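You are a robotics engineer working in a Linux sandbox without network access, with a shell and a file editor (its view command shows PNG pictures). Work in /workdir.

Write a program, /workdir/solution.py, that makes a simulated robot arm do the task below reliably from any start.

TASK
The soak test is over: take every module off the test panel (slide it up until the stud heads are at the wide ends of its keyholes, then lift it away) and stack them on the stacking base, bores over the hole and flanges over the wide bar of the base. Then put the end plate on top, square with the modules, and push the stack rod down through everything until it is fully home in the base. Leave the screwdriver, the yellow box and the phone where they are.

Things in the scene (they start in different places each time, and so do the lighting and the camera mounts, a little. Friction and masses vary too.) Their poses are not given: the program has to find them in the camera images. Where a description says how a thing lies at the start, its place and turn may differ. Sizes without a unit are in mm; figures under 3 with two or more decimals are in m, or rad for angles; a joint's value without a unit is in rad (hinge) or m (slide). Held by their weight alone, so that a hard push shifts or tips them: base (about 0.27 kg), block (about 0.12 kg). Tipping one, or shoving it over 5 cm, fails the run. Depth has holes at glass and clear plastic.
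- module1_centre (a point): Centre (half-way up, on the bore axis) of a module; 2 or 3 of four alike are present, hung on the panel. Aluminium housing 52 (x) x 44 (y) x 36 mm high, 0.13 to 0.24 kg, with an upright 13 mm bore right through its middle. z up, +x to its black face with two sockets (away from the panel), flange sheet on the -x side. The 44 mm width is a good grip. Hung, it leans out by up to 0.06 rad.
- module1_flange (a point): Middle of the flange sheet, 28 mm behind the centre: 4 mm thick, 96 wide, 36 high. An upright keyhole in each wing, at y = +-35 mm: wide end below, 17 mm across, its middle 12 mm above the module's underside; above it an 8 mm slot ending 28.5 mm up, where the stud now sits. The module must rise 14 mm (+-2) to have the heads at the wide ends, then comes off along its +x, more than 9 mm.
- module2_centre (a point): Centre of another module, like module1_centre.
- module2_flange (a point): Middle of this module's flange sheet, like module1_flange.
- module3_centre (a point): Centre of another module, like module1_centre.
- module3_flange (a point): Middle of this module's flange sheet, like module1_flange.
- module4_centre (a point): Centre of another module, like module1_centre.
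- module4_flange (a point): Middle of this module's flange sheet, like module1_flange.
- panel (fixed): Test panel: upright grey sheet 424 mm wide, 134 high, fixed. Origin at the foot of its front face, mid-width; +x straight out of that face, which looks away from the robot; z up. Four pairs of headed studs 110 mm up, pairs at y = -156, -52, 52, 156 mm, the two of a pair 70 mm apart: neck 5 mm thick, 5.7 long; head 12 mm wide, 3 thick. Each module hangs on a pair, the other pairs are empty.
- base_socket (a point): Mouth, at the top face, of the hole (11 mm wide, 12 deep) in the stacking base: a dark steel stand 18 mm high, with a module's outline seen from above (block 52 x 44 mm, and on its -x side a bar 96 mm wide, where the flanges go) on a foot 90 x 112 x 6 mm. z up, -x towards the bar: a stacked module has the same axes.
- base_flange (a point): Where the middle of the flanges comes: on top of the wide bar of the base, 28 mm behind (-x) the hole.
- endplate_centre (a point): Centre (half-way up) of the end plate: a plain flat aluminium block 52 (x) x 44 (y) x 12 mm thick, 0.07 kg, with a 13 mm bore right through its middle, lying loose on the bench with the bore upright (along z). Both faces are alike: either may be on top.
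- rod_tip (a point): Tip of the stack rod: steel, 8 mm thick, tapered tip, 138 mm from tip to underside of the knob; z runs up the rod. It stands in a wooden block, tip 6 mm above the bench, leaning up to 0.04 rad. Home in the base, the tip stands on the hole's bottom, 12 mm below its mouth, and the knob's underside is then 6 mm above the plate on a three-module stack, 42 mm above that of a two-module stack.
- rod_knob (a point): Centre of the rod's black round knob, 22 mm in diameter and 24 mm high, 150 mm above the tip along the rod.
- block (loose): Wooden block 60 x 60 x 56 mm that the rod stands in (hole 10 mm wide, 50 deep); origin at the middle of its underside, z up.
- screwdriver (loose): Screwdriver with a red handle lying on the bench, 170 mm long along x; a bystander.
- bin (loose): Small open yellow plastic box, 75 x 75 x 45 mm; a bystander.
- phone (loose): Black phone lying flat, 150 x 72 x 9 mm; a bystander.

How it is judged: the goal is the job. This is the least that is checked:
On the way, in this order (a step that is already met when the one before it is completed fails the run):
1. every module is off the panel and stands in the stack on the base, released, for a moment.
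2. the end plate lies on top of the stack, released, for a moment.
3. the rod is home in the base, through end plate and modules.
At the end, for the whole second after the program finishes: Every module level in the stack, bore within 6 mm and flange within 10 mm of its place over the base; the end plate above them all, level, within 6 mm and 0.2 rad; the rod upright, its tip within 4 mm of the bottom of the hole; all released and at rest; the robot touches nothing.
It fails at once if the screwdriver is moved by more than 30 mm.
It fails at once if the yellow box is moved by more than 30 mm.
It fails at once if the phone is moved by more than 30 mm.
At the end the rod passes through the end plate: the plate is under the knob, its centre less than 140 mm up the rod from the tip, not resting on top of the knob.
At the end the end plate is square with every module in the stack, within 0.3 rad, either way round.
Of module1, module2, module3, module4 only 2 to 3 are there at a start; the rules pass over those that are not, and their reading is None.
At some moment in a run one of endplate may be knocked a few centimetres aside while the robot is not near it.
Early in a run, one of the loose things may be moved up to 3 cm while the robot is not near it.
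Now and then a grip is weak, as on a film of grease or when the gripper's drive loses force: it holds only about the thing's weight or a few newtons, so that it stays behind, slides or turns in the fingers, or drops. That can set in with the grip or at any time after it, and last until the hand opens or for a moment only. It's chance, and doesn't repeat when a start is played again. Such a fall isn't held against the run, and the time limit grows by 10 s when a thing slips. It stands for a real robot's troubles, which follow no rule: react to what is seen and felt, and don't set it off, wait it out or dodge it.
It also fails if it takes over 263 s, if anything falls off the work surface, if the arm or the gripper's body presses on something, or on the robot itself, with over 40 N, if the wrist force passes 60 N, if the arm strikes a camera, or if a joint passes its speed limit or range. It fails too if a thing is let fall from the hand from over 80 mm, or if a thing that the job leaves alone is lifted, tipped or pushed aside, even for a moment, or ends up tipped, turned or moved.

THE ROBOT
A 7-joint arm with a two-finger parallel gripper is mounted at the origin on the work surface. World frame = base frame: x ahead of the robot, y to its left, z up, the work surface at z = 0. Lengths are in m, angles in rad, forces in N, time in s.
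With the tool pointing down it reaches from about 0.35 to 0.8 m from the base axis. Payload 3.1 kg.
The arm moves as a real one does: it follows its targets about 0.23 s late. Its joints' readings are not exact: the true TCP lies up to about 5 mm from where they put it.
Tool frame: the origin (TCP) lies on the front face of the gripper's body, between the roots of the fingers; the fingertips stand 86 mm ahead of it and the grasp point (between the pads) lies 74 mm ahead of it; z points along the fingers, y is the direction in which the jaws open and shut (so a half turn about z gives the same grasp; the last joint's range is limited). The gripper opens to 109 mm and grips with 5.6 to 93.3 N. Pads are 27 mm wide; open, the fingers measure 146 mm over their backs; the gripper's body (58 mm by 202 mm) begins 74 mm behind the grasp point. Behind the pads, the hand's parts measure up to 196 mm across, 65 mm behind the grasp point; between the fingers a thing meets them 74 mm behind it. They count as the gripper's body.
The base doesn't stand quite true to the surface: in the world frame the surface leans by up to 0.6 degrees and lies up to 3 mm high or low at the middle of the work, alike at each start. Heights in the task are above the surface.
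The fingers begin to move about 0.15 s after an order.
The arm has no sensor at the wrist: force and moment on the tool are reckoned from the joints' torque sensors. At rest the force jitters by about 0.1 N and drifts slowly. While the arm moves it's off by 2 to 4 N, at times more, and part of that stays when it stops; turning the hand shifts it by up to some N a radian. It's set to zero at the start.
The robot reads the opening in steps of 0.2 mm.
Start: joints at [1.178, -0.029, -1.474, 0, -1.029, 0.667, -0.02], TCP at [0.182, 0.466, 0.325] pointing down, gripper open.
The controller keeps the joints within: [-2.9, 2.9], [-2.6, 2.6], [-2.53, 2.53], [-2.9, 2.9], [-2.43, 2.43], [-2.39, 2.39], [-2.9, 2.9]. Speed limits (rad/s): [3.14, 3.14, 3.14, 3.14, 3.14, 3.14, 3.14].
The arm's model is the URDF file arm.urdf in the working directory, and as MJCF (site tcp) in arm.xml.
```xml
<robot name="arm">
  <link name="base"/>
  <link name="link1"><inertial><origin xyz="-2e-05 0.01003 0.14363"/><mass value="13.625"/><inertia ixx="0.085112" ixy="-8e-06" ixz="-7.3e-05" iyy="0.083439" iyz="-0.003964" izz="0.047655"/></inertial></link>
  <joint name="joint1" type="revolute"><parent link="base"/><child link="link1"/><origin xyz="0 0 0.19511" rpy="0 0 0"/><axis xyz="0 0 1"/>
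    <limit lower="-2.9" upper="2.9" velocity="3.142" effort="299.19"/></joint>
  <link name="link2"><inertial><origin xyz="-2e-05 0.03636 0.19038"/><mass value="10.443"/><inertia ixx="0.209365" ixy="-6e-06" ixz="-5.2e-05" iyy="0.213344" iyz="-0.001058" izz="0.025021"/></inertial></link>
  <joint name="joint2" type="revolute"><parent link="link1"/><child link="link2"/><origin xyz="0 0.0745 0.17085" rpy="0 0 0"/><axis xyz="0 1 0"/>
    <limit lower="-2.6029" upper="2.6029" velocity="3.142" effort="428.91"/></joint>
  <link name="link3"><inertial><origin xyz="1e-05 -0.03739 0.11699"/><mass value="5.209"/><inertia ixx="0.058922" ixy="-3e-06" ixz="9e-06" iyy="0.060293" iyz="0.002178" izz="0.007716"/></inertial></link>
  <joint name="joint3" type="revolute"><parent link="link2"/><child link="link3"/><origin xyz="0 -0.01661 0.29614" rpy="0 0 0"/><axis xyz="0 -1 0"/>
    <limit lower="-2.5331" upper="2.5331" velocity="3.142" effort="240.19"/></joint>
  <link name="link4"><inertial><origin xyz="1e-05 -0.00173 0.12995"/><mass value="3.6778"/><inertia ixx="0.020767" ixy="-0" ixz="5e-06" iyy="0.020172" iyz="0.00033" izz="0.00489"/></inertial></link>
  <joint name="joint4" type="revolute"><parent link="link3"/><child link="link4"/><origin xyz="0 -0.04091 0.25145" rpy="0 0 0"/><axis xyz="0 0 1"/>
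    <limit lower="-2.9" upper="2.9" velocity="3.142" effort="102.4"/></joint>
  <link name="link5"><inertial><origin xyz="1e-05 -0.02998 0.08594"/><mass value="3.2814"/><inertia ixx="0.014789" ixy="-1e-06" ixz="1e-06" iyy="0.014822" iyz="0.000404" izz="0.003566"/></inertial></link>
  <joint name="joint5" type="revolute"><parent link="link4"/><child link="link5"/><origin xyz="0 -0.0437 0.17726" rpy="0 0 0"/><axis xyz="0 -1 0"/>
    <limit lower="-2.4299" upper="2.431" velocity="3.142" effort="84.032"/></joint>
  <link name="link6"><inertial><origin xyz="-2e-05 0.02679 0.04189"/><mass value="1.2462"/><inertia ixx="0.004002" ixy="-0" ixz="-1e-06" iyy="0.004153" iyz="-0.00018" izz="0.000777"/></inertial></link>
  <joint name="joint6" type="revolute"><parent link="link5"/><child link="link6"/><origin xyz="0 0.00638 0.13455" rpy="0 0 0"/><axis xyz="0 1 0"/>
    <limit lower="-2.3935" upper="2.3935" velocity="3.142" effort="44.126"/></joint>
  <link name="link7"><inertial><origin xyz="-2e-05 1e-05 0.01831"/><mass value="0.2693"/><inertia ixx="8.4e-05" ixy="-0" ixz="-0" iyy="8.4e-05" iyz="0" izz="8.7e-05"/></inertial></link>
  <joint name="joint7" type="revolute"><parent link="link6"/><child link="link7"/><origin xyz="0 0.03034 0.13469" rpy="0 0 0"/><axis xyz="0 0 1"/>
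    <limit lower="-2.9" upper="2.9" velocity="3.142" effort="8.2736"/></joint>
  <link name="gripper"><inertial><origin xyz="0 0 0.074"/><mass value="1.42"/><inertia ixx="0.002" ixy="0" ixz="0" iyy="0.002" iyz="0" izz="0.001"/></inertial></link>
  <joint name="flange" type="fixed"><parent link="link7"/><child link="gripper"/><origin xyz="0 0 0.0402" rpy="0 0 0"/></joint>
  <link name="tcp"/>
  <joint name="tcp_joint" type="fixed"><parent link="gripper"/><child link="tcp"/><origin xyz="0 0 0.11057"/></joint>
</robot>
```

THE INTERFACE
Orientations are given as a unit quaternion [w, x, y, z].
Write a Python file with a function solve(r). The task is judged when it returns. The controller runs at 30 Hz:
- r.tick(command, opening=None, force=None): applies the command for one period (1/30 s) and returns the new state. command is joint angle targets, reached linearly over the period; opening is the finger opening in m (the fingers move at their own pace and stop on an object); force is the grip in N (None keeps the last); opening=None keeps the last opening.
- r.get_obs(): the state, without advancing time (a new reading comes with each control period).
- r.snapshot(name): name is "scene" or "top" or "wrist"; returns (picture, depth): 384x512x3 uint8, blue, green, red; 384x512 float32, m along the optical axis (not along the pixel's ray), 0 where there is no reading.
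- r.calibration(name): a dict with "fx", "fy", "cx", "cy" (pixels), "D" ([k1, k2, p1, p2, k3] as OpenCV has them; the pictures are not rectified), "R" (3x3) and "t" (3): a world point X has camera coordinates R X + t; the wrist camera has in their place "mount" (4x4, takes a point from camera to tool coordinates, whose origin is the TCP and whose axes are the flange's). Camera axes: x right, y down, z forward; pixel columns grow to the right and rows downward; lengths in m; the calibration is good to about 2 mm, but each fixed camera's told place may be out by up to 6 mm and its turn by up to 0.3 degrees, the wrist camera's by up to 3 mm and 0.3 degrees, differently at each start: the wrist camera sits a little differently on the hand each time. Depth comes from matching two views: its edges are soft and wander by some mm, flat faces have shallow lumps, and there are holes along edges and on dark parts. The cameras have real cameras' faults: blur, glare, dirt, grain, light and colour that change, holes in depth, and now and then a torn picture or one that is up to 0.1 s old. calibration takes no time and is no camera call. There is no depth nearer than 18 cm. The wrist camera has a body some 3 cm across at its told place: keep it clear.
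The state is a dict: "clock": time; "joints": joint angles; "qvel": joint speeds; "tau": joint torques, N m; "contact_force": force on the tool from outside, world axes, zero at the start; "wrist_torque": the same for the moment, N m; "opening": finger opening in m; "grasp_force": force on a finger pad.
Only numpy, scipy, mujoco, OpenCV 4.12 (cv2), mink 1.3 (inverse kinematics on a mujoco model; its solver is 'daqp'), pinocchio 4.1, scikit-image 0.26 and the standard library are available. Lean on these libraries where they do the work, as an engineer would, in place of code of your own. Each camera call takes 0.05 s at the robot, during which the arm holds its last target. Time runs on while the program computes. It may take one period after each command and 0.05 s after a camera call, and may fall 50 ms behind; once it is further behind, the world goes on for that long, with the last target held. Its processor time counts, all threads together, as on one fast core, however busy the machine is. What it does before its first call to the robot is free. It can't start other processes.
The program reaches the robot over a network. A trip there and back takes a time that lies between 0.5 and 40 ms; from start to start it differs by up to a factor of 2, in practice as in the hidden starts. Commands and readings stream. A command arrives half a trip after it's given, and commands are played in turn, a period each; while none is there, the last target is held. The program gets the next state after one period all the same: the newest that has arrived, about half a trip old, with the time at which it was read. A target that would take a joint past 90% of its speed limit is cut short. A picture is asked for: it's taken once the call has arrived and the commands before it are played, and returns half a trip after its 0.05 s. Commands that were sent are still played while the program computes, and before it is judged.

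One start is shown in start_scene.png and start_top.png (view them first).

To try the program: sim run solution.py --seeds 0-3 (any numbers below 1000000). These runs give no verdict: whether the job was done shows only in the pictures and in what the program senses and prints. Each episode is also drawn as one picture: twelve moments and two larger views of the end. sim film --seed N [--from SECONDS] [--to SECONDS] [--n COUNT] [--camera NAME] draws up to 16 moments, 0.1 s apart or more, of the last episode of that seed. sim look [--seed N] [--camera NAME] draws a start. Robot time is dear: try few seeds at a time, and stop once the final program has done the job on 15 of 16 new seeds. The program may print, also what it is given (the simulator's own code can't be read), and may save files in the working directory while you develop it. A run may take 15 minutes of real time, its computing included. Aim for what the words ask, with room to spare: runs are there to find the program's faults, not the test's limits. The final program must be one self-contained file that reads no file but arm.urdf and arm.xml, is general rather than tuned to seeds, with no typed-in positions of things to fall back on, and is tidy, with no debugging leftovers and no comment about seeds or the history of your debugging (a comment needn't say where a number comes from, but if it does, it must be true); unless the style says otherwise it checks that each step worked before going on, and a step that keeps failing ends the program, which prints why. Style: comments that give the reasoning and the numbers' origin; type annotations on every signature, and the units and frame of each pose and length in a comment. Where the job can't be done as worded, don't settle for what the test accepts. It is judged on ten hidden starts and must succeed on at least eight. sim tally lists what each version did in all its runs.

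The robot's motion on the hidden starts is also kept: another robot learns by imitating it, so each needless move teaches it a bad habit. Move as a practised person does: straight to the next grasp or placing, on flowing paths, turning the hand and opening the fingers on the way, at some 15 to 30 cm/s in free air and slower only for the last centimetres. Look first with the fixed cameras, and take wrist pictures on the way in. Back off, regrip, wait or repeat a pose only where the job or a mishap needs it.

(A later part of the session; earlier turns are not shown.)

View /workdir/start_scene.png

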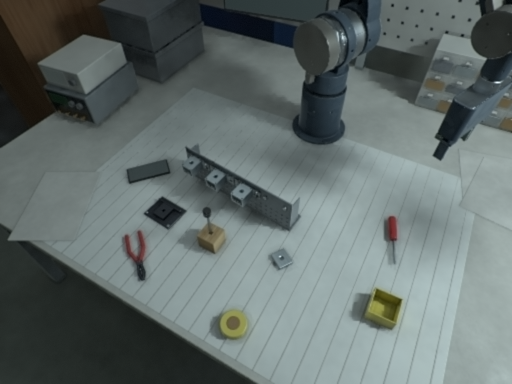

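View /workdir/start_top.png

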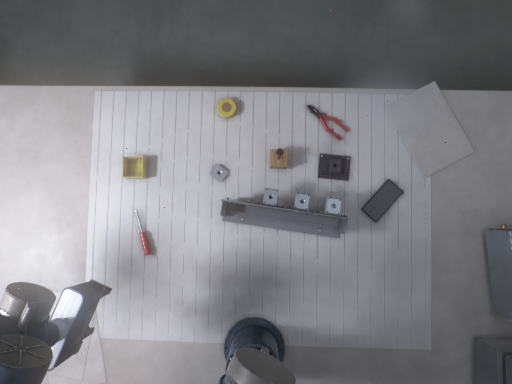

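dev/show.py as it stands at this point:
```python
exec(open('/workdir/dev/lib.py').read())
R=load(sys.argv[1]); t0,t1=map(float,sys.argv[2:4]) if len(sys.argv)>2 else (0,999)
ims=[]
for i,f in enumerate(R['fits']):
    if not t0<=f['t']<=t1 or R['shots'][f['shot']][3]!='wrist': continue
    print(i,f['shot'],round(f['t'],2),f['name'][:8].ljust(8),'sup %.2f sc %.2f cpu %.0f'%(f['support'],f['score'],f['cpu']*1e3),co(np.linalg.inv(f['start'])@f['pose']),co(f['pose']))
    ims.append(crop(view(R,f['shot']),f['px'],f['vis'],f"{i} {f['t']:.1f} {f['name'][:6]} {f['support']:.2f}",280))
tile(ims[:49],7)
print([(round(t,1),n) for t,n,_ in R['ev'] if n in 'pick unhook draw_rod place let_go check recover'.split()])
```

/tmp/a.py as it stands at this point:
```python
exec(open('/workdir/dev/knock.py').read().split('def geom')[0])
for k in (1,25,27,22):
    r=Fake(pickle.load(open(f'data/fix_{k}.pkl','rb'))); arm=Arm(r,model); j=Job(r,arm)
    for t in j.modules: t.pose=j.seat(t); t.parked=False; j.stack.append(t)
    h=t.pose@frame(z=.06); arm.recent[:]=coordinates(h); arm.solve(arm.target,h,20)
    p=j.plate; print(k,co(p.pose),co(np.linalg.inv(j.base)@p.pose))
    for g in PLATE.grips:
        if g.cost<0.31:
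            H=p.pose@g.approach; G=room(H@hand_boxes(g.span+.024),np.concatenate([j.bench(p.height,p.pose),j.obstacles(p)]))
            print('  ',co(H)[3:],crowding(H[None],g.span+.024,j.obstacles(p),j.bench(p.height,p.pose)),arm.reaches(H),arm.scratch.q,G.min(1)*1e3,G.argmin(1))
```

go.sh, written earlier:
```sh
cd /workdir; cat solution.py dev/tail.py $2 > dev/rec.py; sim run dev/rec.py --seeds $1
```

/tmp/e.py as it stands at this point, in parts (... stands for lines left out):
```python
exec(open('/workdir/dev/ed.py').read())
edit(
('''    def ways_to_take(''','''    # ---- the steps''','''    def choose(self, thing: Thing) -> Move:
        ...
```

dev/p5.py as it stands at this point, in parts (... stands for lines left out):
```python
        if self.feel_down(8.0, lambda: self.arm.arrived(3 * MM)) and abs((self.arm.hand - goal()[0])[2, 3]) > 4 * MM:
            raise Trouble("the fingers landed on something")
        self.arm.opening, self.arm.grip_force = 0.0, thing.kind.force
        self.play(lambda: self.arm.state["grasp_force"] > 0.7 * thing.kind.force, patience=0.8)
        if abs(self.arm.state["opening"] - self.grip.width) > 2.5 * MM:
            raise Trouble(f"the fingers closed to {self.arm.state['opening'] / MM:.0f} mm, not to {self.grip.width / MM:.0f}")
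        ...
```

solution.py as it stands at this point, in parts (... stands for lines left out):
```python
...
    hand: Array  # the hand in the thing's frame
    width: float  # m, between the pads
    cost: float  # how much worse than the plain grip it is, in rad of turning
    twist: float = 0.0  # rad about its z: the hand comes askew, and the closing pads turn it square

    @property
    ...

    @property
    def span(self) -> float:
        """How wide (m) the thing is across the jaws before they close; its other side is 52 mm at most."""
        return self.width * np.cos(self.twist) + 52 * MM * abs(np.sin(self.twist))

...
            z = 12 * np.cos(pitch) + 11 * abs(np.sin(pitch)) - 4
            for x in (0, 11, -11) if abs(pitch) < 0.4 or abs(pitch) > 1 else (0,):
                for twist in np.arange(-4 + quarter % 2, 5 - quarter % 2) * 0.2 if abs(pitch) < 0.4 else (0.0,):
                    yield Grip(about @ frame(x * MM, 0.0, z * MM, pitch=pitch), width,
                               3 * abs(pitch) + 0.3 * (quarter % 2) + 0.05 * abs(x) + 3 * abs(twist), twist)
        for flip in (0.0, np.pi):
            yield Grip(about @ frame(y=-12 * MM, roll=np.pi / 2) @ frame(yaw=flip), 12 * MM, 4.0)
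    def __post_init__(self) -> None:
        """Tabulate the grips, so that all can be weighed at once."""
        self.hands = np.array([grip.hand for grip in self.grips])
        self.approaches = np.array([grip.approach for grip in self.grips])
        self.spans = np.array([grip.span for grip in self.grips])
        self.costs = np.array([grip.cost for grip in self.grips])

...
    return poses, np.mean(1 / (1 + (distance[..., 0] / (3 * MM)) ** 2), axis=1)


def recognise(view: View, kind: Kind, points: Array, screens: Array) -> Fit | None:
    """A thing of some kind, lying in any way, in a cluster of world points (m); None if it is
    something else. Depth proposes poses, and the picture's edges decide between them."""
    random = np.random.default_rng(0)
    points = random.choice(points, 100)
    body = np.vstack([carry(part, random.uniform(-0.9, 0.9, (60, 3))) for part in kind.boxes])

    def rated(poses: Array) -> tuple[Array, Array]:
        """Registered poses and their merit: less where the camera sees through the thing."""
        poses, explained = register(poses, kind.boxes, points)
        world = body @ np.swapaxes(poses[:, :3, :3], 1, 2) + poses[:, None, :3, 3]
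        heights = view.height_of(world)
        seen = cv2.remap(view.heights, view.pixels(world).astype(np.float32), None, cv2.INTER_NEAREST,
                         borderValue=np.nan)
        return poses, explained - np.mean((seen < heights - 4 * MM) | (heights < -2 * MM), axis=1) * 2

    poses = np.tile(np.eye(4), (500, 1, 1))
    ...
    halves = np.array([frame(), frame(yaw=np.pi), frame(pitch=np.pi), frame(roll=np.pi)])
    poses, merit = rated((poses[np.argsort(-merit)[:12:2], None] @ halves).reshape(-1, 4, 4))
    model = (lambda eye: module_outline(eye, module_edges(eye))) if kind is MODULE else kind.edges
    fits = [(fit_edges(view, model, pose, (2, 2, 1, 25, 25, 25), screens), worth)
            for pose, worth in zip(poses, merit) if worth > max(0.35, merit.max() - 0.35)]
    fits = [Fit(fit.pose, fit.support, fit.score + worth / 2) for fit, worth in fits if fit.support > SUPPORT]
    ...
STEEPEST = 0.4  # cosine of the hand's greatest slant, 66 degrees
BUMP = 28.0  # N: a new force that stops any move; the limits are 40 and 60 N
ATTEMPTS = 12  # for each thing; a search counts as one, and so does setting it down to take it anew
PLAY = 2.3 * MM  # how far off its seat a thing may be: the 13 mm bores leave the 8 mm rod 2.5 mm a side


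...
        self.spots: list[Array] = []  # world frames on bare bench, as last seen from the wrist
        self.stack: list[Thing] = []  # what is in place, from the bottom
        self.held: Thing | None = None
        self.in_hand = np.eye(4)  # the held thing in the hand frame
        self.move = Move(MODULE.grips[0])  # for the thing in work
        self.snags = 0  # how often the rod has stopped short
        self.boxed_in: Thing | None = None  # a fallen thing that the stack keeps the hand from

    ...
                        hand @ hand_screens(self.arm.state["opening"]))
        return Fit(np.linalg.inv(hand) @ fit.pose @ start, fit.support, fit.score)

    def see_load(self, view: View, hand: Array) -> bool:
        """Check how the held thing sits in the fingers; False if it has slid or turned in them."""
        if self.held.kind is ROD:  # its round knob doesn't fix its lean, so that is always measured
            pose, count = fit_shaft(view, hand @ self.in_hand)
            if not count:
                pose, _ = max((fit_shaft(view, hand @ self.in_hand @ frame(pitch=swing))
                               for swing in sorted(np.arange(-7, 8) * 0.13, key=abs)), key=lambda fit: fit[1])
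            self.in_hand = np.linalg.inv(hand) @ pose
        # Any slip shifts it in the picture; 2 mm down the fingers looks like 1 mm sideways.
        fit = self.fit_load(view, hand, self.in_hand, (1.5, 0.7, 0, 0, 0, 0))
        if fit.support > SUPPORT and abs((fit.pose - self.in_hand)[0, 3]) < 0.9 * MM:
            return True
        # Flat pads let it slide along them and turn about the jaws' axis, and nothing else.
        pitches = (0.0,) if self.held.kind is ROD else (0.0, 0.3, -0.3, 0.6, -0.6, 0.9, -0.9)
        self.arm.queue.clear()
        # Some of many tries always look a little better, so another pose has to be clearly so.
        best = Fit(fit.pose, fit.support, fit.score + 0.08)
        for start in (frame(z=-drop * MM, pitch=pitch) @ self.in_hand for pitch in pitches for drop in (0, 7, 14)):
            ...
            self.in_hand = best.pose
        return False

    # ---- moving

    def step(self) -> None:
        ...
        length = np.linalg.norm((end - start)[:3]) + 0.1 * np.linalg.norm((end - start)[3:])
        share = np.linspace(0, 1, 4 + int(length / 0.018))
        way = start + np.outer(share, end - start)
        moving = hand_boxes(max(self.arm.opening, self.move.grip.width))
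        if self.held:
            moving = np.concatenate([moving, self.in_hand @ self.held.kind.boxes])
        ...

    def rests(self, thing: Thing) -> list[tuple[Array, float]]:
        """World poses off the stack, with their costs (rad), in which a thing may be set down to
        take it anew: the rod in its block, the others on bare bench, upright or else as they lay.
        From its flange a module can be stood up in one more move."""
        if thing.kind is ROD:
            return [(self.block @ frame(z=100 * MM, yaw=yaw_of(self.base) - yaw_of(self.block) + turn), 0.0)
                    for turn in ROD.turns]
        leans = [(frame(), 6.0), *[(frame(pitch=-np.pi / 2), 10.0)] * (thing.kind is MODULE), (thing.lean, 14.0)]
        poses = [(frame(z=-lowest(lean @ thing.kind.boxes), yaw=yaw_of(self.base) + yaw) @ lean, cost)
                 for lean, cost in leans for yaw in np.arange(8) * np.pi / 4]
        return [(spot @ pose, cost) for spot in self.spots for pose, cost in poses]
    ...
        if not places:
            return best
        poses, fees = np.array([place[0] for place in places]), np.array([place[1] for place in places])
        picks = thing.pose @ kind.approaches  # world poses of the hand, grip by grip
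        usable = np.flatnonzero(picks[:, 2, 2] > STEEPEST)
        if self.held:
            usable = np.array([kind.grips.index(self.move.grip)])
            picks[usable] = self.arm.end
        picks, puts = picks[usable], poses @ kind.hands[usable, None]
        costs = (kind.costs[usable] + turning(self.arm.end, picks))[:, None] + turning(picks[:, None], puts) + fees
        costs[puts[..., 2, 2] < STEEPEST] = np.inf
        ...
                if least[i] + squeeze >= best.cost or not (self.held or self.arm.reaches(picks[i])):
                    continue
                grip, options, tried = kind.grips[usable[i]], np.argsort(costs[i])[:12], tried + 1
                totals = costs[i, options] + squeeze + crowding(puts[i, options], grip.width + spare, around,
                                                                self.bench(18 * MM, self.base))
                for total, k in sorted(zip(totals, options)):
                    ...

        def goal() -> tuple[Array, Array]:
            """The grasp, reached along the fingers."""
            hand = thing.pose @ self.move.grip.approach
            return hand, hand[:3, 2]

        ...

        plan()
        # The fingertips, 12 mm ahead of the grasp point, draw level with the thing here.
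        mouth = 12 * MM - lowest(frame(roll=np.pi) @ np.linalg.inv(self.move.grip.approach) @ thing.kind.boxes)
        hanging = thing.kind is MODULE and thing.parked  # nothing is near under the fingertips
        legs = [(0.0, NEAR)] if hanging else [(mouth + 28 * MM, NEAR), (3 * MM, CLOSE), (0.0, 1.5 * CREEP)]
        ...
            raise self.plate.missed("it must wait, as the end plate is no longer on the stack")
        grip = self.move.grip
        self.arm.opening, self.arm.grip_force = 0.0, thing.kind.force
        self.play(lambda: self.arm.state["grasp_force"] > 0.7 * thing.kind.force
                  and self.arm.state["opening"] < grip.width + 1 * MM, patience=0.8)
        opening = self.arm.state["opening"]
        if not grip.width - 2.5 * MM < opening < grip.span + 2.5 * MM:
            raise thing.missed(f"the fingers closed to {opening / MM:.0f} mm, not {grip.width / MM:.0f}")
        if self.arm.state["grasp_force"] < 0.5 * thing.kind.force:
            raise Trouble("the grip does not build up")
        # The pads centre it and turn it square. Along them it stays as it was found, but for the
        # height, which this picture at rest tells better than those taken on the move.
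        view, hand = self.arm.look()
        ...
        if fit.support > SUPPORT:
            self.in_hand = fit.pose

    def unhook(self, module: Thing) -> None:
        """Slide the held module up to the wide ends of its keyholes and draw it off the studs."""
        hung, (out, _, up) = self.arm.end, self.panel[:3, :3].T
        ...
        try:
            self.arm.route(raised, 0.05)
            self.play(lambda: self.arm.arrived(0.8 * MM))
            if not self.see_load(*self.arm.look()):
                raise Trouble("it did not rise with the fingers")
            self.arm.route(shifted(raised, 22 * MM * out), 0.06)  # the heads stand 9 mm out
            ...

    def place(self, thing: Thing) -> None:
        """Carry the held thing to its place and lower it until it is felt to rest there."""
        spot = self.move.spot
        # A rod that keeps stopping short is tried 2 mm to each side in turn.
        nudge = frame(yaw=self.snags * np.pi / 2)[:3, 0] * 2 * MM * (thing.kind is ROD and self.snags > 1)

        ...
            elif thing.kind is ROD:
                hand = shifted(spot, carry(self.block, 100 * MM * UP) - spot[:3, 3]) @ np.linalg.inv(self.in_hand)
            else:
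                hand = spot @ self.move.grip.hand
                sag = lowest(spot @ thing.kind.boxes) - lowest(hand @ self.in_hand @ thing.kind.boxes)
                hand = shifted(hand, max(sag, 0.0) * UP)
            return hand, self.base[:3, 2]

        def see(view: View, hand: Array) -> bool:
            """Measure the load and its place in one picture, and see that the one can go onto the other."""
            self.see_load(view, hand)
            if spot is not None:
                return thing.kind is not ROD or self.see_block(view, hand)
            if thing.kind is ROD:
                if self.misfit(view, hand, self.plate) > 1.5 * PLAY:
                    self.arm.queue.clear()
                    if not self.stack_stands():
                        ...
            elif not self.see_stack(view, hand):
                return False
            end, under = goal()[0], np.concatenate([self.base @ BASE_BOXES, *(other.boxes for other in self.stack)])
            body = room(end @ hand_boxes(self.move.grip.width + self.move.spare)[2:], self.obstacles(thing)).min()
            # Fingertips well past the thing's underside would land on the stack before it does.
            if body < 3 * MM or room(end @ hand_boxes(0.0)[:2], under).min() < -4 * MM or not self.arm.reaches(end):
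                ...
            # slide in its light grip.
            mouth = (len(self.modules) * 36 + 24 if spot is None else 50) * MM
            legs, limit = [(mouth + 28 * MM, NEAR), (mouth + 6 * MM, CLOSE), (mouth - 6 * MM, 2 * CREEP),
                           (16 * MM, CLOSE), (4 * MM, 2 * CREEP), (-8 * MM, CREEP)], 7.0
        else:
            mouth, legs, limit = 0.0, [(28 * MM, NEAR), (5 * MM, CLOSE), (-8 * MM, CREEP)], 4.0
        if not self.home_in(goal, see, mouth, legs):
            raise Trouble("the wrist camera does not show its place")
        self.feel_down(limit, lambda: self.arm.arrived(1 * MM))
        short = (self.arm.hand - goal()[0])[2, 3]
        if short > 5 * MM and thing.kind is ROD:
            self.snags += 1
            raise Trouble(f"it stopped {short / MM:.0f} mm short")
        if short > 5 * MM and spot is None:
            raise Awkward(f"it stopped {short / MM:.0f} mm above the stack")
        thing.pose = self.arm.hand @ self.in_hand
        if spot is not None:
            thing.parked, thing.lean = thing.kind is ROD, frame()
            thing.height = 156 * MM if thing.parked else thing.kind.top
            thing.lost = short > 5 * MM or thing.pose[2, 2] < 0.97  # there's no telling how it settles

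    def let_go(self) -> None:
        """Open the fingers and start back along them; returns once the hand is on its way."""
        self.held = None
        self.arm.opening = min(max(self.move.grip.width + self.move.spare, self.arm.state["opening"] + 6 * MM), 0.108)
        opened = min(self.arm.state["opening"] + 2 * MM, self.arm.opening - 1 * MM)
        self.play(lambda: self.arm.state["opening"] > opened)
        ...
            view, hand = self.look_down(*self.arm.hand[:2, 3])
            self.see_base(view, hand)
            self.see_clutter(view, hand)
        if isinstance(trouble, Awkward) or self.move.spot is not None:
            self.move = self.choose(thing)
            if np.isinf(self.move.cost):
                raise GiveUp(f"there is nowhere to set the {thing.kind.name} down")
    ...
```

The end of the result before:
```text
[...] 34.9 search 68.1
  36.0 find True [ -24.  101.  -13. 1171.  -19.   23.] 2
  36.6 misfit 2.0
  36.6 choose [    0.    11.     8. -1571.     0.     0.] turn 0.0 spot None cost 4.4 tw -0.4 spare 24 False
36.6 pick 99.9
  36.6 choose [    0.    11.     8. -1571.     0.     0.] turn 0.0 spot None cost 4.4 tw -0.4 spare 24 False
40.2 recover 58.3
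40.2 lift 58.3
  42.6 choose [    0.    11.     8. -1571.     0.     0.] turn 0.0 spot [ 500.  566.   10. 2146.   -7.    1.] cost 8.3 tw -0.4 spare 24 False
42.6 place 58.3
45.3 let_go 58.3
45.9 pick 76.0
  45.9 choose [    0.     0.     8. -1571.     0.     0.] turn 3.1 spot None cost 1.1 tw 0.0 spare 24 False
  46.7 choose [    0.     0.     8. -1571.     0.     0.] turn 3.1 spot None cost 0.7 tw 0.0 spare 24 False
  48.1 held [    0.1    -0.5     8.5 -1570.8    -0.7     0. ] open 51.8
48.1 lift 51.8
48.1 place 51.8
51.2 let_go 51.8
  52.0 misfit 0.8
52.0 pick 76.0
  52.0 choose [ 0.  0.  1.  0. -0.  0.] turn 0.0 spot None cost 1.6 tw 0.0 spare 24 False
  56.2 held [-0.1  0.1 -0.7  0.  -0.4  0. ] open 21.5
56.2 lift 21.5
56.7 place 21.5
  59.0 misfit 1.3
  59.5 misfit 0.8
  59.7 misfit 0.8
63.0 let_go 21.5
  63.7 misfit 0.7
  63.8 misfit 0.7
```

```bash
cd /workdir && python3 dev/show.py 14 7 8.2 | cut -c1-170;python3 dev/show.py 14 41 56 | cut -c1-170; cp pics/v.png pics/w.png; python3 dev/show.py 14 26.5 29.8 | cut -c1-170
```

View /workdir/pics/v.png

View /workdir/pics/w.png

```text
19 11 7.75 base_edg sup 0.89 sc 0.81 cpu 18 [-0.81 -0.17 -1.92 -1.26  0.    0.  ] [579.06 277.55  18.61 164.57   3.6   11.1 ]
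20 11 7.78 edges_th sup 0.77 sc 0.71 cpu 16 [ 1.01  1.01 -0.39  1.3  -0.   -0.  ] [580.98 278.87  38.14 166.18   3.58  11.11]
[(0.0, 'pick'), (3.9, 'lift'), (5.1, 'place'), (7.1, 'let_go'), (7.7, 'seated'), (7.8, 'pick'), (10.8, 'lift'), (11.9, 'place'), (14.7, 'let_go'), (15.3, 'seated'), (15.4
101 38 41.93 edges_th sup 0.61 sc 0.62 cpu 18 [0.3  0.68 0.   0.   0.   0.  ] [582.81 275.13 159.89 174.53  -5.79  14.84]
102 38 41.97 base_edg sup 0.99 sc 0.81 cpu 23 [-0.33 -0.35 -2.74  0.94  0.   -0.  ] [578.81 277.71  17.9  170.07   3.8   10.98]
103 39 42.42 edges_th sup 0.66 sc 0.65 cpu 11 [ 0.16  0.37  0.    0.   -0.    0.  ] [580.64 276.72 130.56 168.49   3.05  11.55]
104 39 42.45 base_edg sup 0.96 sc 0.82 cpu 20 [ 0.17  0.27 -2.42 -1.26  0.    0.  ] [579.67 278.26  15.98 168.85   3.25  10.99]
105 40 43.87 base_edg sup 0.92 sc 0.82 cpu 21 [-1.41 -0.43 -2.53 -2.78  0.    0.  ] [579.05 277.88  18.15 166.11   3.79  11.26]
106 40 43.9 edges_th sup 0.91 sc 0.76 cpu 20 [-2.16 -1.01  1.72  0.66  0.   -0.  ] [  582.49   278.74   100.4  -2974.75    -3.78   -11.26]
107 41 46.06 block_ed sup 0.75 sc 0.63 cpu 14 [  4.04  -3.72  -0.29 168.91  -0.    -0.  ] [ 580.04 -171.7    53.23  168.99    2.24   13.23]
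108 41 46.09 edges_th sup 0.81 sc 0.64 cpu 9 [  0.     0.     0.     0.   -14.24 -27.77] [ 579.99 -171.35   28.52  165.95  -11.96  -14.55]
109 42 46.64 block_ed sup 0.74 sc 0.60 cpu 14 [ 0.43  2.95 -0.88  9.43  0.    0.  ] [ 580.03 -168.68   54.68  178.44    1.36   12.82]
110 42 46.67 edges_th sup 0.70 sc 0.64 cpu 13 [  0.     0.     0.     0.   -12.65 -26.65] [ 580.16 -168.27   30.57  165.97  -11.13  -13.85]
111 43 46.77 block_ed sup 0.78 sc 0.60 cpu 15 [-0.09  0.14 -0.43  4.32  0.   -0.  ] [ 580.14 -168.45   54.83  182.77    1.3    12.54]
112 43 46.8 edges_th sup 0.76 sc 0.67 cpu 12 [  0.    -0.     0.     0.   -13.75 -24.65] [ 580.16 -168.1    30.26  165.96  -12.25  -12.13]
113 45 48.0 edges_th sup 0.71 sc 0.60 cpu 13 [ 0.18  0.51  0.    0.   -0.   -0.  ] [ 578.82 -166.43  156.53  166.04  -13.    -12.58]
114 46 50.79 edges_th sup 0.82 sc 0.59 cpu 11 [-0.27 -0.34 -0.    0.   -0.    0.  ] [580.68 271.48 301.57 170.49   3.11  12.73]
115 46 50.83 base_edg sup 0.92 sc 0.80 cpu 22 [-0.96  0.55 -2.28  2.39  0.    0.  ] [578.78 278.57  18.99 168.54   3.33  11.11]
116 46 50.86 edges_th sup 0.87 sc 0.75 cpu 16 [-0.9  -0.62  0.55 -2.08  0.    0.  ] [  581.16   279.07    99.83 -2972.33    -3.32   -11.11]
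117 47 51.31 edges_th sup 0.73 sc 0.59 cpu 10 [-0.01 -0.2   0.    0.    0.    0.  ] [581.07 275.07 272.93 167.49   0.19   7.51]
118 47 51.34 base_edg sup 0.96 sc 0.80 cpu 19 [-0.14 -0.11 -2.51 -0.92  0.    0.  ] [579.08 278.58  18.6  167.66   3.45  11.02]
119 47 51.38 edges_th sup 0.84 sc 0.77 cpu 14 [ 0.38  0.1   0.29  0.76 -0.   -0.  ] [  581.05   278.93    99.4  -2972.41    -3.43   -11.03]
120 48 55.42 base_edg sup 0.92 sc 0.80 cpu 17 [-0.99 -0.43 -2.66 -0.95  0.    0.  ] [578.66 278.18  18.16 166.74   3.45  11.28]
121 49 55.52 base_edg sup 0.88 sc 0.79 cpu 19 [-0.93 -0.21 -2.87 -0.57  0.    0.  ] [578.45 278.1   17.87 166.22   3.65  11.2 ]
122 49 55.55 edges_th sup 0.91 sc 0.73 cpu 14 [-1.6  -0.39  1.32  2.09  0.    0.  ] [  582.1    279.13   100.05 -2971.73    -3.61   -11.22]
[(0.0, 'pick'), (3.9, 'lift'), (5.1, 'place'), (7.1, 'let_go'), (7.7, 'seated'), (7.8, 'pick'), (10.8, 'lift'), (11.9, 'place'), (14.7, 'let_go'), (15.3, 'seated'), (15.4
43 28 27.08 edges_th sup 0.63 sc 0.57 cpu 17 [-0.29  0.11 -0.    0.    0.    0.  ] [ 612.27  -25.91   14.27 -415.89    8.69    9.85]
44 29 28.93 edges_th sup 0.63 sc 0.62 cpu 15 [0.97 0.72 0.   0.   0.   0.  ] [582.17 275.29 159.31 161.84  -4.35  15.1 ]
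45 29 28.97 edges_th sup 0.61 sc 0.62 cpu 16 [  1.1    0.04   0.16   0.   -19.95   0.  ] [582.41 274.63 159.46 161.54 -24.3   15.1 ]
46 29 29.0 edges_th sup 0.65 sc 0.61 cpu 15 [-0.37  0.31  3.3   0.   22.63  0.  ] [580.91 274.61 162.6  162.18  18.27  15.1 ]
47 29 29.03 edges_th sup 0.62 sc 0.61 cpu 15 [-0.65  0.27  8.62  0.   41.52  0.  ] [580.63 274.45 167.92 162.47  37.16  15.11]
48 29 29.07 edges_th sup 0.61 sc 0.66 cpu 12 [-1.01  0.27 -3.83  0.   44.89  0.  ] [580.3  274.58 155.47 162.52  40.54  15.11]
49 29 29.1 edges_th sup 0.62 sc 0.65 cpu 13 [-0.58  0.34  3.38  0.   51.05  0.  ] [580.7  274.6  162.68 162.61  46.69  15.11]
50 29 29.13 edges_th sup 0.55 sc 0.59 cpu 14 [-3.29  0.01  2.51  0.   40.76  0.  ] [578.08 273.86 161.79 162.46  36.4   15.11]
51 29 29.17 edges_th sup 0.61 sc 0.56 cpu 18 [  0.78   0.52   2.89   0.   167.28   0.  ] [582.01 275.01 162.2  164.39 162.91  15.3 ]
52 29 29.2 edges_th sup 0.57 sc 0.56 cpu 14 [  1.03   0.34   7.37   0.   185.66   0.  ] [582.28 274.81 166.68 164.68 181.29  15.35]
53 29 29.23 edges_th sup 0.45 sc 0.47 cpu 17 [ -1.8    0.18   3.87   0.   117.66   0.  ] [579.52 274.24 163.16 163.63 113.29  15.2 ]
54 29 29.27 edges_th sup 0.56 sc 0.70 cpu 12 [ 1.98  0.04 -2.01  0.   93.75  0.  ] [583.29 274.8  157.3  163.26  89.39  15.16]
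55 29 29.3 edges_th sup 0.68 sc 0.65 cpu 15 [0.27 0.16 2.64 0.   8.   0.  ] [581.57 274.58 161.94 161.96   3.64  15.1 ]
56 29 29.33 edges_th sup 0.61 sc 0.57 cpu 14 [-4.76  0.05  1.8   0.   24.25  0.  ] [576.62 273.68 161.08 162.21  19.89  15.1 ]
57 29 29.37 edges_th sup 0.50 sc 0.45 cpu 12 [-1.22  0.35  2.33  0.   97.04  0.  ] [580.07 274.53 161.63 163.31  92.68  15.16]
58 29 29.4 edges_th sup 0.42 sc 0.46 cpu 17 [ -1.83   0.32   5.8    0.   134.71   0.  ] [579.46 274.35 165.09 163.89 130.35  15.23]
59 29 29.43 edges_th sup 0.46 sc 0.44 cpu 17 [  -4.72   -0.12    1.95    0.   -174.43    0.  ] [ 576.69  273.51  161.23  159.18 -178.76   15.34]
60 29 29.47 edges_th sup 0.72 sc 0.71 cpu 14 [ 2.84  0.05 -1.45  0.   31.53  0.  ] [584.13 274.94 157.86 162.32  27.18  15.1 ]
61 29 29.5 edges_th sup 0.58 sc 0.60 cpu 13 [  0.24   0.27   3.39   0.   -58.23   0.  ] [581.52 274.67 162.7  160.96 -62.57  15.13]
62 29 29.53 edges_th sup 0.49 sc 0.53 cpu 13 [ 0.68 -0.03  3.22  0.   61.28  0.  ] [582.   274.45 162.52 162.77  56.92  15.12]
63 29 29.57 edges_th sup 0.39 sc 0.42 cpu 12 [ 1.64  0.2  -3.59  0.   63.24  0.  ] [582.92 274.93 155.71 162.8   58.89  15.12]
64 29 29.6 edges_th sup 0.41 sc 0.43 cpu 13 [ 0.17  0.16 -1.24  0.   92.56  0.  ] [581.47 274.62 158.07 163.24  88.2   15.16]
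65 29 29.63 edges_th sup 0.38 sc 0.41 cpu 10 [ -2.74   0.17   0.19   0.   -53.98   0.  ] [578.6  274.14 159.48 161.03 -58.33  15.12]
66 29 29.67 base_edg sup 0.92 sc 0.78 cpu 19 [ 0.59 -0.89 -2.56 -0.16  0.    0.  ] [578.95 278.    18.23 170.69   3.42  11.25]
[(0.0, 'pick'), (3.9, 'lift'), (5.1, 'place'), (7.1, 'let_go'), (7.7, 'seated'), (7.8, 'pick'), (10.8, 'lift'), (11.9, 'place'), (14.7, 'let_go'), (15.3, 'seated'), (15.4
```

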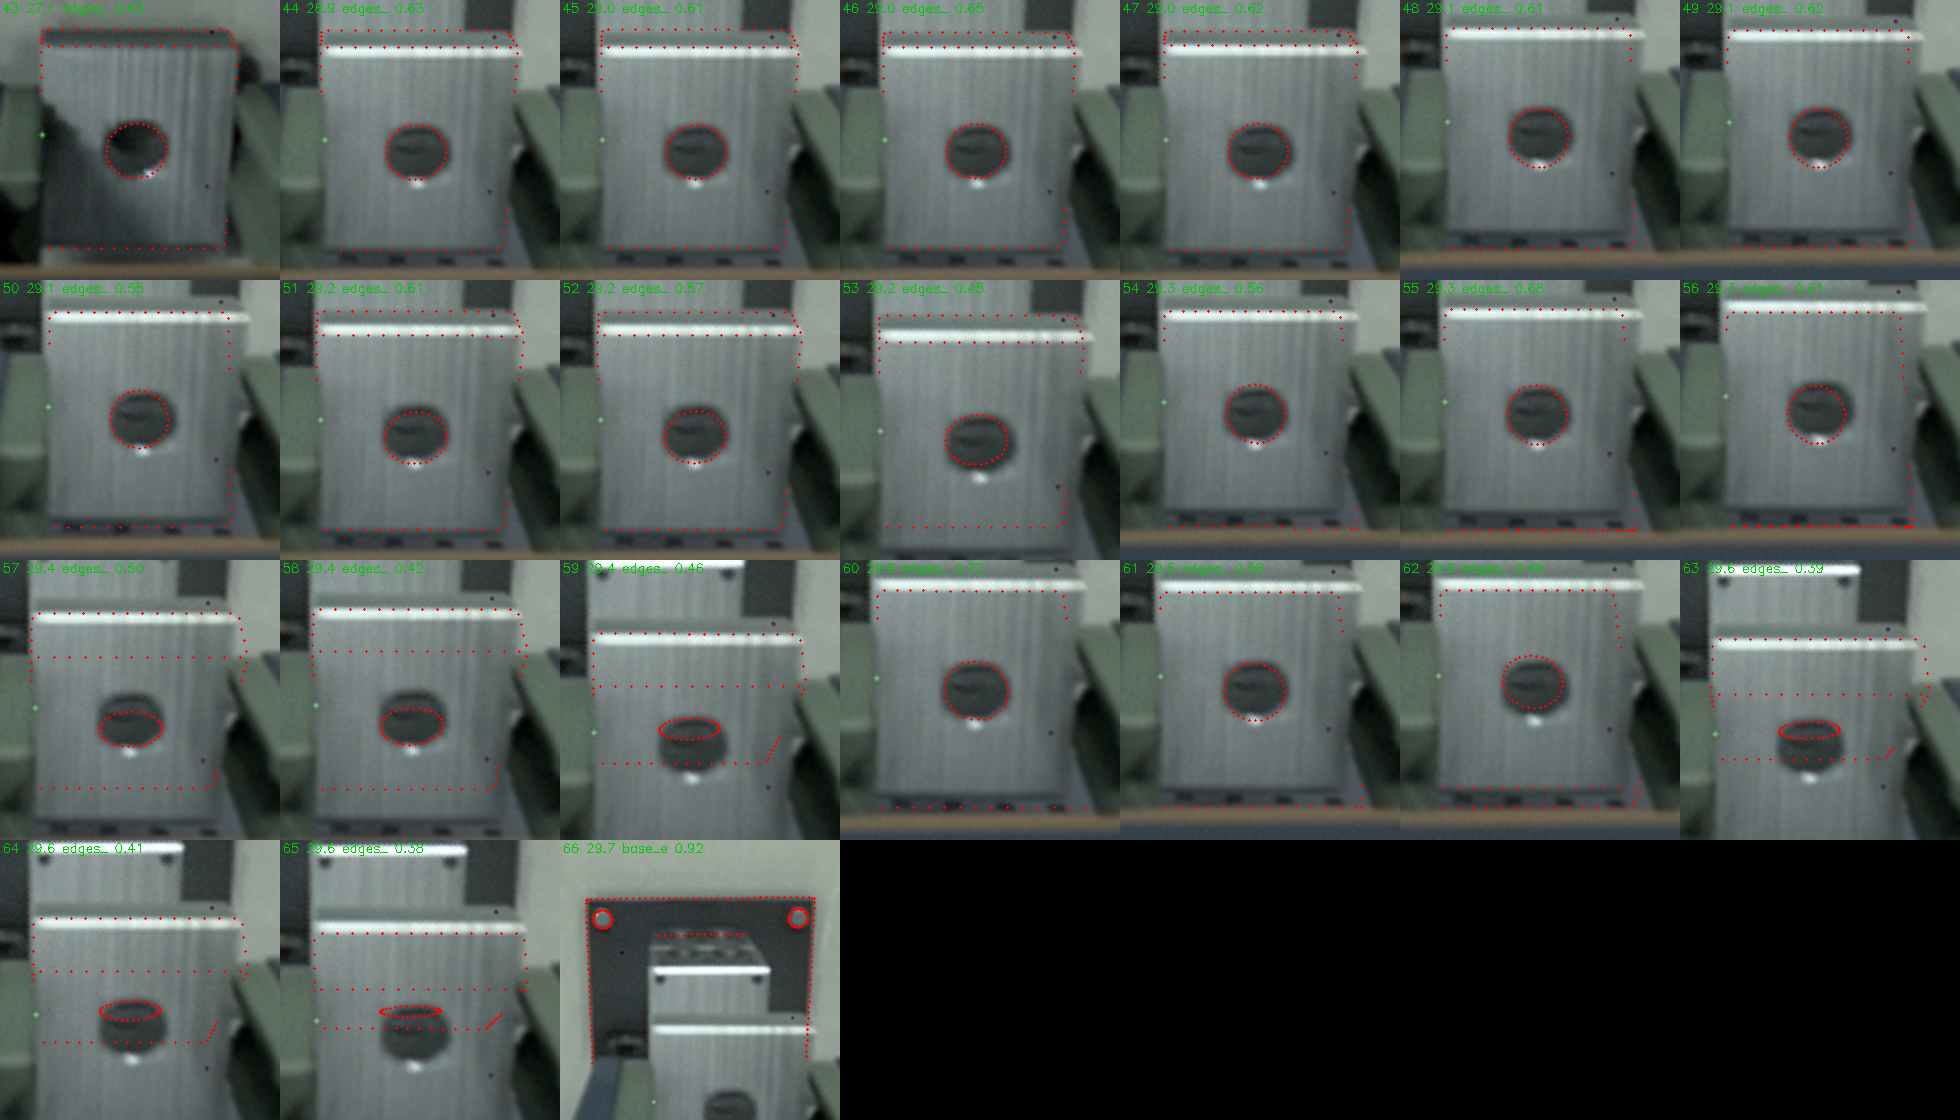

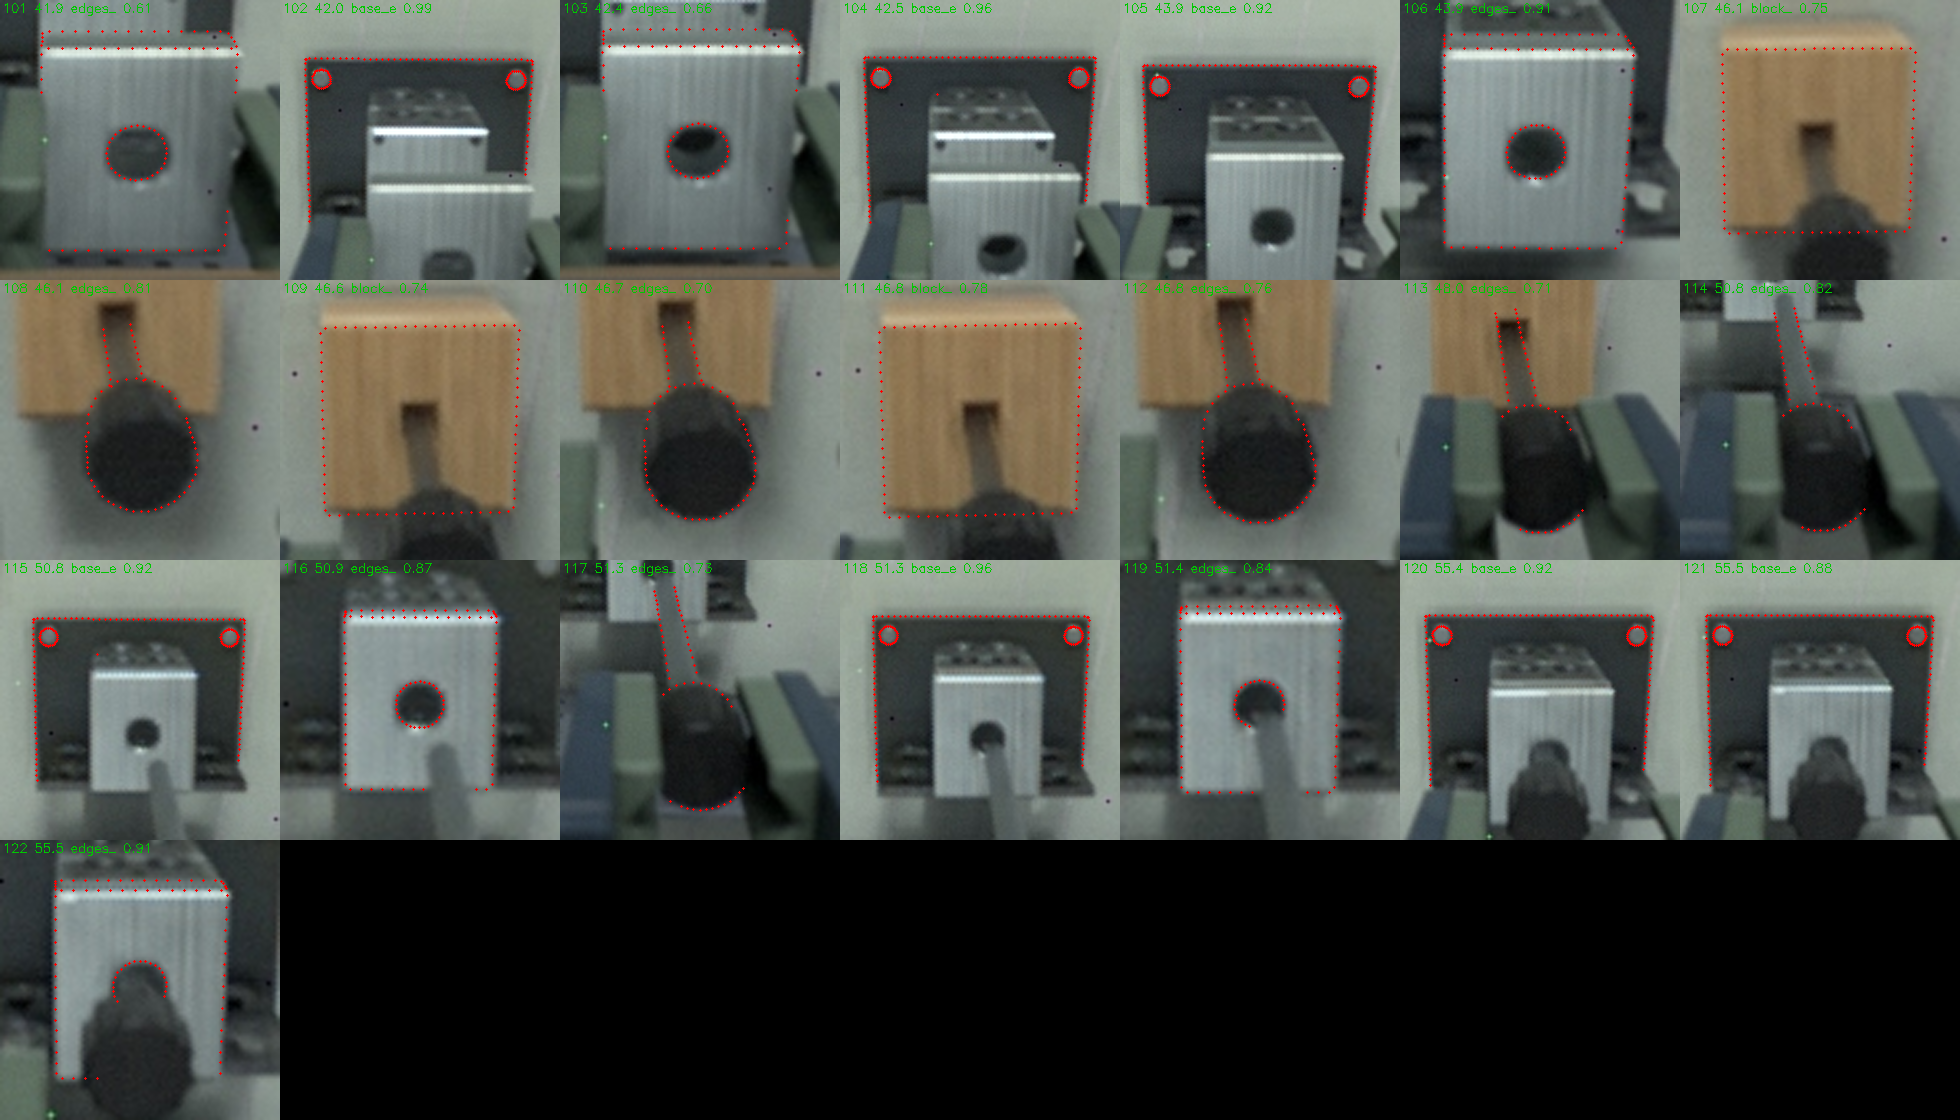

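```bash
cd /workdir && cat > /tmp/e.py <<'E'
exec(open('/workdir/dev/ed.py').read())
edit(
('''    twist: float = 0.0  # rad about its z: the hand''','''    @property
    def span''','''    twist: float = 0.0  # rad about its z by which the jaws are askew of its sides

'''),
('''How wide (m) the thing is across the jaws before they close; its other side is 52 mm at most.''','''How wide (m) the thing is across the jaws, twist and all; its other side is 52 mm at most.'''),
('''Grip(about @ frame(x * MM, 0.0, z * MM, pitch=pitch), width,
                               3 * abs(pitch) + 0.3 * (quarter % 2) + 0.05 * abs(x) + 3 * abs(twist), twist)''',
'''Grip(about @ frame(yaw=twist) @ frame(x * MM, 0.0, z * MM, pitch=pitch), width,
                               3 * abs(pitch) + 0.3 * (quarter % 2) + 0.05 * abs(x) + (4 + abs(x) / 4) * abs(twist), twist)'''),
('''        self.approaches = np.array([grip.approach for grip in self.grips])
''',''),
('''kind.approaches''','''kind.hands'''),
('''puts[i, options], grip.width + spare''','''puts[i, options], grip.span + spare'''),
('''hand = thing.pose @ self.move.grip.approach''','''hand = thing.pose @ self.move.grip.hand'''),
('''inv(self.move.grip.approach)''','''inv(self.move.grip.hand)'''),
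('''hand_boxes(self.move.grip.width + self.move.spare)''','''hand_boxes(self.move.grip.span + self.move.spare)'''),
('''max(self.move.grip.width + self.move.spare,''','''max(self.move.grip.span + self.move.spare,'''),
('''max(self.arm.opening, self.move.grip.width)''','''max(self.arm.opening, self.move.grip.span)'''),
('''        """Registered poses and their merit: less where the camera sees through the thing."""''',
 '''        """Registered poses and their merit: less where the camera sees through the thing, and
        where it would be inside something else."""'''),
('''        return poses, explained - np.mean((seen < heights - 4 * MM) | (heights < -2 * MM), axis=1) * 2''',
 '''        wrong = (seen < heights - 4 * MM) | (heights < -2 * MM) | inside(world, solids, -1.5 * MM)
        return poses, explained - 2 * wrong.mean(axis=1)'''),
('''    something else. Depth proposes poses, and the picture's edges decide between them."""''',
 '''    something else. Depth proposes poses, and the picture's edges decide between them. `solids`
    are the world boxes of all else."""'''),
('''points: Array, screens: Array) -> Fit | None:''','''points: Array, solids: Array) -> Fit | None:'''),
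('''(2, 2, 1, 25, 25, 25), screens)''','''(2, 2, 1, 25, 25, 25), solids)'''),
('''    def see_load(''','''    # ---- moving''','''    def see_load(self, view: View, hand: Array) -> bool:
        """Whether the held thing still sits in the fingers as it did. The rod's round knob doesn't
        fix its lean, so that is measured anew."""
        if self.held.kind is ROD:
            pose, count = fit_shaft(view, hand @ self.in_hand)
            if not count:
                pose, _ = max((fit_shaft(view, hand @ self.in_hand @ frame(pitch=swing))
                               for swing in sorted(np.arange(-7, 8) * 0.13, key=abs)), key=lambda fit: fit[1])
            self.in_hand = np.linalg.inv(hand) @ pose
        # Any slip shifts it in the picture: 4 mm down the fingers look like 1.7 mm sideways, while
        # a glinting edge was seen to mislead by 1.4 mm.
        fit = self.fit_load(view, hand, self.in_hand, (2, 0.7, 0, 0, 0, 0))
        return (fit.support > SUPPORT and abs((fit.pose - self.in_hand)[0, 3]) < 1.7 * MM
                and abs(self.arm.state["opening"] - self.closed) < 1.5 * MM)

'''),
('''        self.in_hand = np.eye(4)  # the held thing in the hand frame
''','''        self.in_hand = np.eye(4)  # the held thing in the hand frame
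        self.closed = 0.0  # m: the opening at which the fingers took it
'''),
('''0.7 * thing.kind.force
                  and self.arm.state["opening"] < grip.width + 1 * MM, patience=0.8)''','''0.7 * thing.kind.force, patience=0.8)'''),
('''        # The pads centre it and turn it square.''','''    def unhook''','''        # The pads centre it. Along them it stays as it was found, but for the height, which this
        # picture at rest tells better than those taken on the move.
        view, hand = self.arm.look()
        found = shifted(goal()[0], (thing.height - view.height_of(thing.pose[:3, 3])) * UP)
        x, _, z, _, pitch, _ = unframe(np.linalg.inv(hand) @ found)
        self.held, self.in_hand = thing, frame(x, 0.0, z, pitch=pitch) @ np.linalg.inv(grip.hand)
        self.closed, thing.by_base = self.arm.state["opening"], None
        # Taken askew it mostly stays so, wedged by friction, but it may have turned part of the way.
        shares, spread = ((0.0, 0.5, 1.0), (2.5, 2.5, 0, 0, 0, 100)) if grip.twist else ((0.0,), (1, 0.5, 0, 0, 0, 0))
        fit = max((self.fit_load(view, hand, self.in_hand @ frame(yaw=share * grip.twist), spread) for share in shares),
                  key=lambda fit: fit.score)
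        if fit.support > SUPPORT:
            self.in_hand = fit.pose

'''),
('''            if not self.see_load(*self.arm.look()):''','''            if not any(self.see_load(*self.arm.look()) for _ in range(2)):'''),
('''        spot = self.move.spot
''','''        spot, doubts = self.move.spot, 0
'''),
('''                hand = spot @ self.move.grip.hand
                sag = lowest(spot @ thing.kind.boxes) - lowest(hand @ self.in_hand @ thing.kind.boxes)
                hand = shifted(hand, max(sag, 0.0) * UP)
''','''                hand = spot @ self.move.grip.hand
'''),
('''            self.see_load(view, hand)
            if spot is not None:
                return thing.kind is not ROD or self.see_block(view, hand)
            if thing.kind is ROD:
''','''            nonlocal doubts
            if spot is not None and thing.kind is not ROD:
                return True
            if not self.see_load(view, hand) and thing.kind is not ROD:
                doubts += 1
                if doubts > 1:
                    raise Awkward("it has slipped in the fingers")
                return False
            if spot is not None:
                return self.see_block(view, hand)
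            if thing.kind is ROD:
'''),
('''(16 * MM, CLOSE), (4 * MM, 2 * CREEP), (-8 * MM, CREEP)], 7.0
        else:
            mouth, legs, limit = 0.0, [(28 * MM, NEAR), (5 * MM, CLOSE), (-8 * MM, CREEP)], 4.0
''','''(20 * MM, CLOSE), (4 * MM, 2 * CREEP), (-8 * MM, CREEP)], 7.0
        else:
            sag = 20 * MM * self.slipped  # how much lower it may hang
            mouth, legs, limit = sag, [(sag + 28 * MM, NEAR), (sag + 5 * MM, CLOSE), (-8 * MM, CREEP)], 4.0
'''),
('''        if short > 5 * MM and thing.kind is ROD:
            self.snags += 1
            raise Trouble(f"it stopped {short / MM:.0f} mm short")
        if short > 5 * MM and spot is None:
''','''        # The knob may have slid down the pads by as much as its height, so only a picture can tell
        # whether a rod that stops near the bottom is home.
        self.snags += thing.kind is ROD and short > 5 * MM
        if thing.kind is ROD and short > 24 * MM:
            raise Trouble(f"it stopped {short / MM:.0f} mm short")
        if thing.kind is not ROD and short > 5 * MM and spot is None:
'''),
('''            thing.lost = short > 5 * MM or thing.pose[2, 2] < 0.97  # there's no telling how it settles''',
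 '''            # Unless it came down level, there's no telling how it settles.
            thing.lost = not thing.parked and (self.slipped or short > 5 * MM or thing.pose[2, 2] < 0.97)'''),
('''        self.closed = 0.0  # m: the opening at which the fingers took it
''','''        self.closed = 0.0  # m: the opening at which the fingers took it
        self.slipped = False  # it no longer sits as `in_hand` has it
'''),
('''        self.closed, thing.by_base = self.arm.state["opening"], None''','''        self.closed, self.slipped, thing.by_base = self.arm.state["opening"], False, None'''),
('''        if isinstance(trouble, Awkward) or self.move.spot is not None:
            self.move = self.choose(thing)''','''        if isinstance(trouble, Awkward) or self.move.spot is not None:
            self.move, self.slipped = self.choose(thing), True'''),
('''        self.slipped = False  # it no longer sits as `in_hand` has it''','''        self.slipped = False  # it may no longer sit as `in_hand` has it'''),
('''PLAY = 2.3 * MM  # how far off its seat a thing may be: the 13 mm bores leave the 8 mm rod 2.5 mm a side''',
 '''# How far off its seat a thing may be. The 13 mm bores leave the 8 mm rod 2.5 mm a side, and its
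# tapered tip draws in a little more.
PLAY = 3 * MM'''),
('''upright or else as they lay.
        From its flange a module can be stood up in one more move."""''','''upright if the grip
        allows it. If not, the plate is let topple from a steep lean, and a module goes on its
        flange, from where it can be stood up in one more move, or else as it lay."""'''),
('''        leans = [(frame(), 6.0), *[(frame(pitch=-np.pi / 2), 10.0)] * (thing.kind is MODULE), (thing.lean, 14.0)]
''','''        if thing.kind is PLATE:
            leans = [(frame(), 6.0), *((frame(**{axis: tilt}), 9.0) for axis in ("pitch", "roll") for tilt in (1.0, -1.0))]
        else:
            leans = [(frame(), 6.0), (frame(pitch=-np.pi / 2), 10.0), (thing.lean, 14.0)]
'''),
)
E
python3 /tmp/e.py; grep -n "approach" solution.py; sed -i 's/grip.approach/grip.hand/' dev/t10.py; bash dev/go.sh 1,5,8,2
```

```text
seed 1: ran (37.63 s, 0.31 s of it while the program computed)
  peaks (forces smoothed over 0.04 s; joint_speed as a share of its limit): {'wrist_N': 11.5, 'joint_speed': 0.25}
  printed:
    module: 1.1 mm from its seat
    module: 1.1 mm from its seat
    end plate: 1.4 mm from its seat
    rod: 1.1 mm from its seat
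    end plate: 1.5 mm from its seat
    done: the stack is built and the rod is home
    record 17 t 36.2
seed 5: ran (46.35 s, 0.33 s of it while the program computed)
  peaks (forces smoothed over 0.04 s; joint_speed as a share of its limit): {'wrist_N': 11.3, 'joint_speed': 0.48}
  printed:
    module: 0.8 mm from its seat
    module: it did not rise with the fingers
    module: 0.9 mm from its seat
    end plate: it slipped out of the fingers
    end plate: 0.8 mm from its seat
    rod: 0.0 mm from its seat
    end plate: 0.8 mm from its seat
    done: the stack is built and the rod is home
    record 19 t 44.9
seed 8: ran (77.47 s, 1.35 s of it while the program computed)
  peaks (forces smoothed over 0.04 s; joint_speed as a share of its limit): {'wrist_N': 8.91, 'joint_speed': 0.46}
  printed:
    module: 0.6 mm from its seat
    module: 0.7 mm from its seat
    end plate: 0.7 mm from its seat
    rod: it must wait, as the end plate is no longer on the stack
    end plate: found 6 mm up, tilted by 0.00 rad
    module: 0.3 mm from its seat
    end plate: it has slipped in the fingers
    end plate: found 5 mm up, tilted by 0.00 rad
    end plate: it has slipped in the fingers
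    end plate: found 6 mm up, tilted by 0.00 rad
    end plate: 1.2 mm from its seat
    rod: 1.0 mm from its seat
    end plate: 1.4 mm from its seat
    done: the stack is built and the rod is home
    record 20 t 76.0
seed 2: ran (49.19 s, 0.45 s of it while the program computed)
  peaks (forces smoothed over 0.04 s; joint_speed as a share of its limit): {'wrist_N': 9.96, 'joint_speed': 0.25}
  printed:
    module: 0.4 mm from its seat
    module: 0.8 mm from its seat
    module: 0.9 mm from its seat
    end plate: 1.2 mm from its seat
    rod: 0.3 mm from its seat
    end plate: 1.0 mm from its seat
    done: the stack is built and the rod is home
    record 18 t 47.8
seed 1 drawn, picture: /workdir/pics/film_53_1.png
seed 2 drawn, picture: /workdir/pics/film_53_2.png
seed 5 drawn, picture: /workdir/pics/film_53_5.png
seed 8 drawn, picture: /workdir/pics/film_53_8.png
4 run
```

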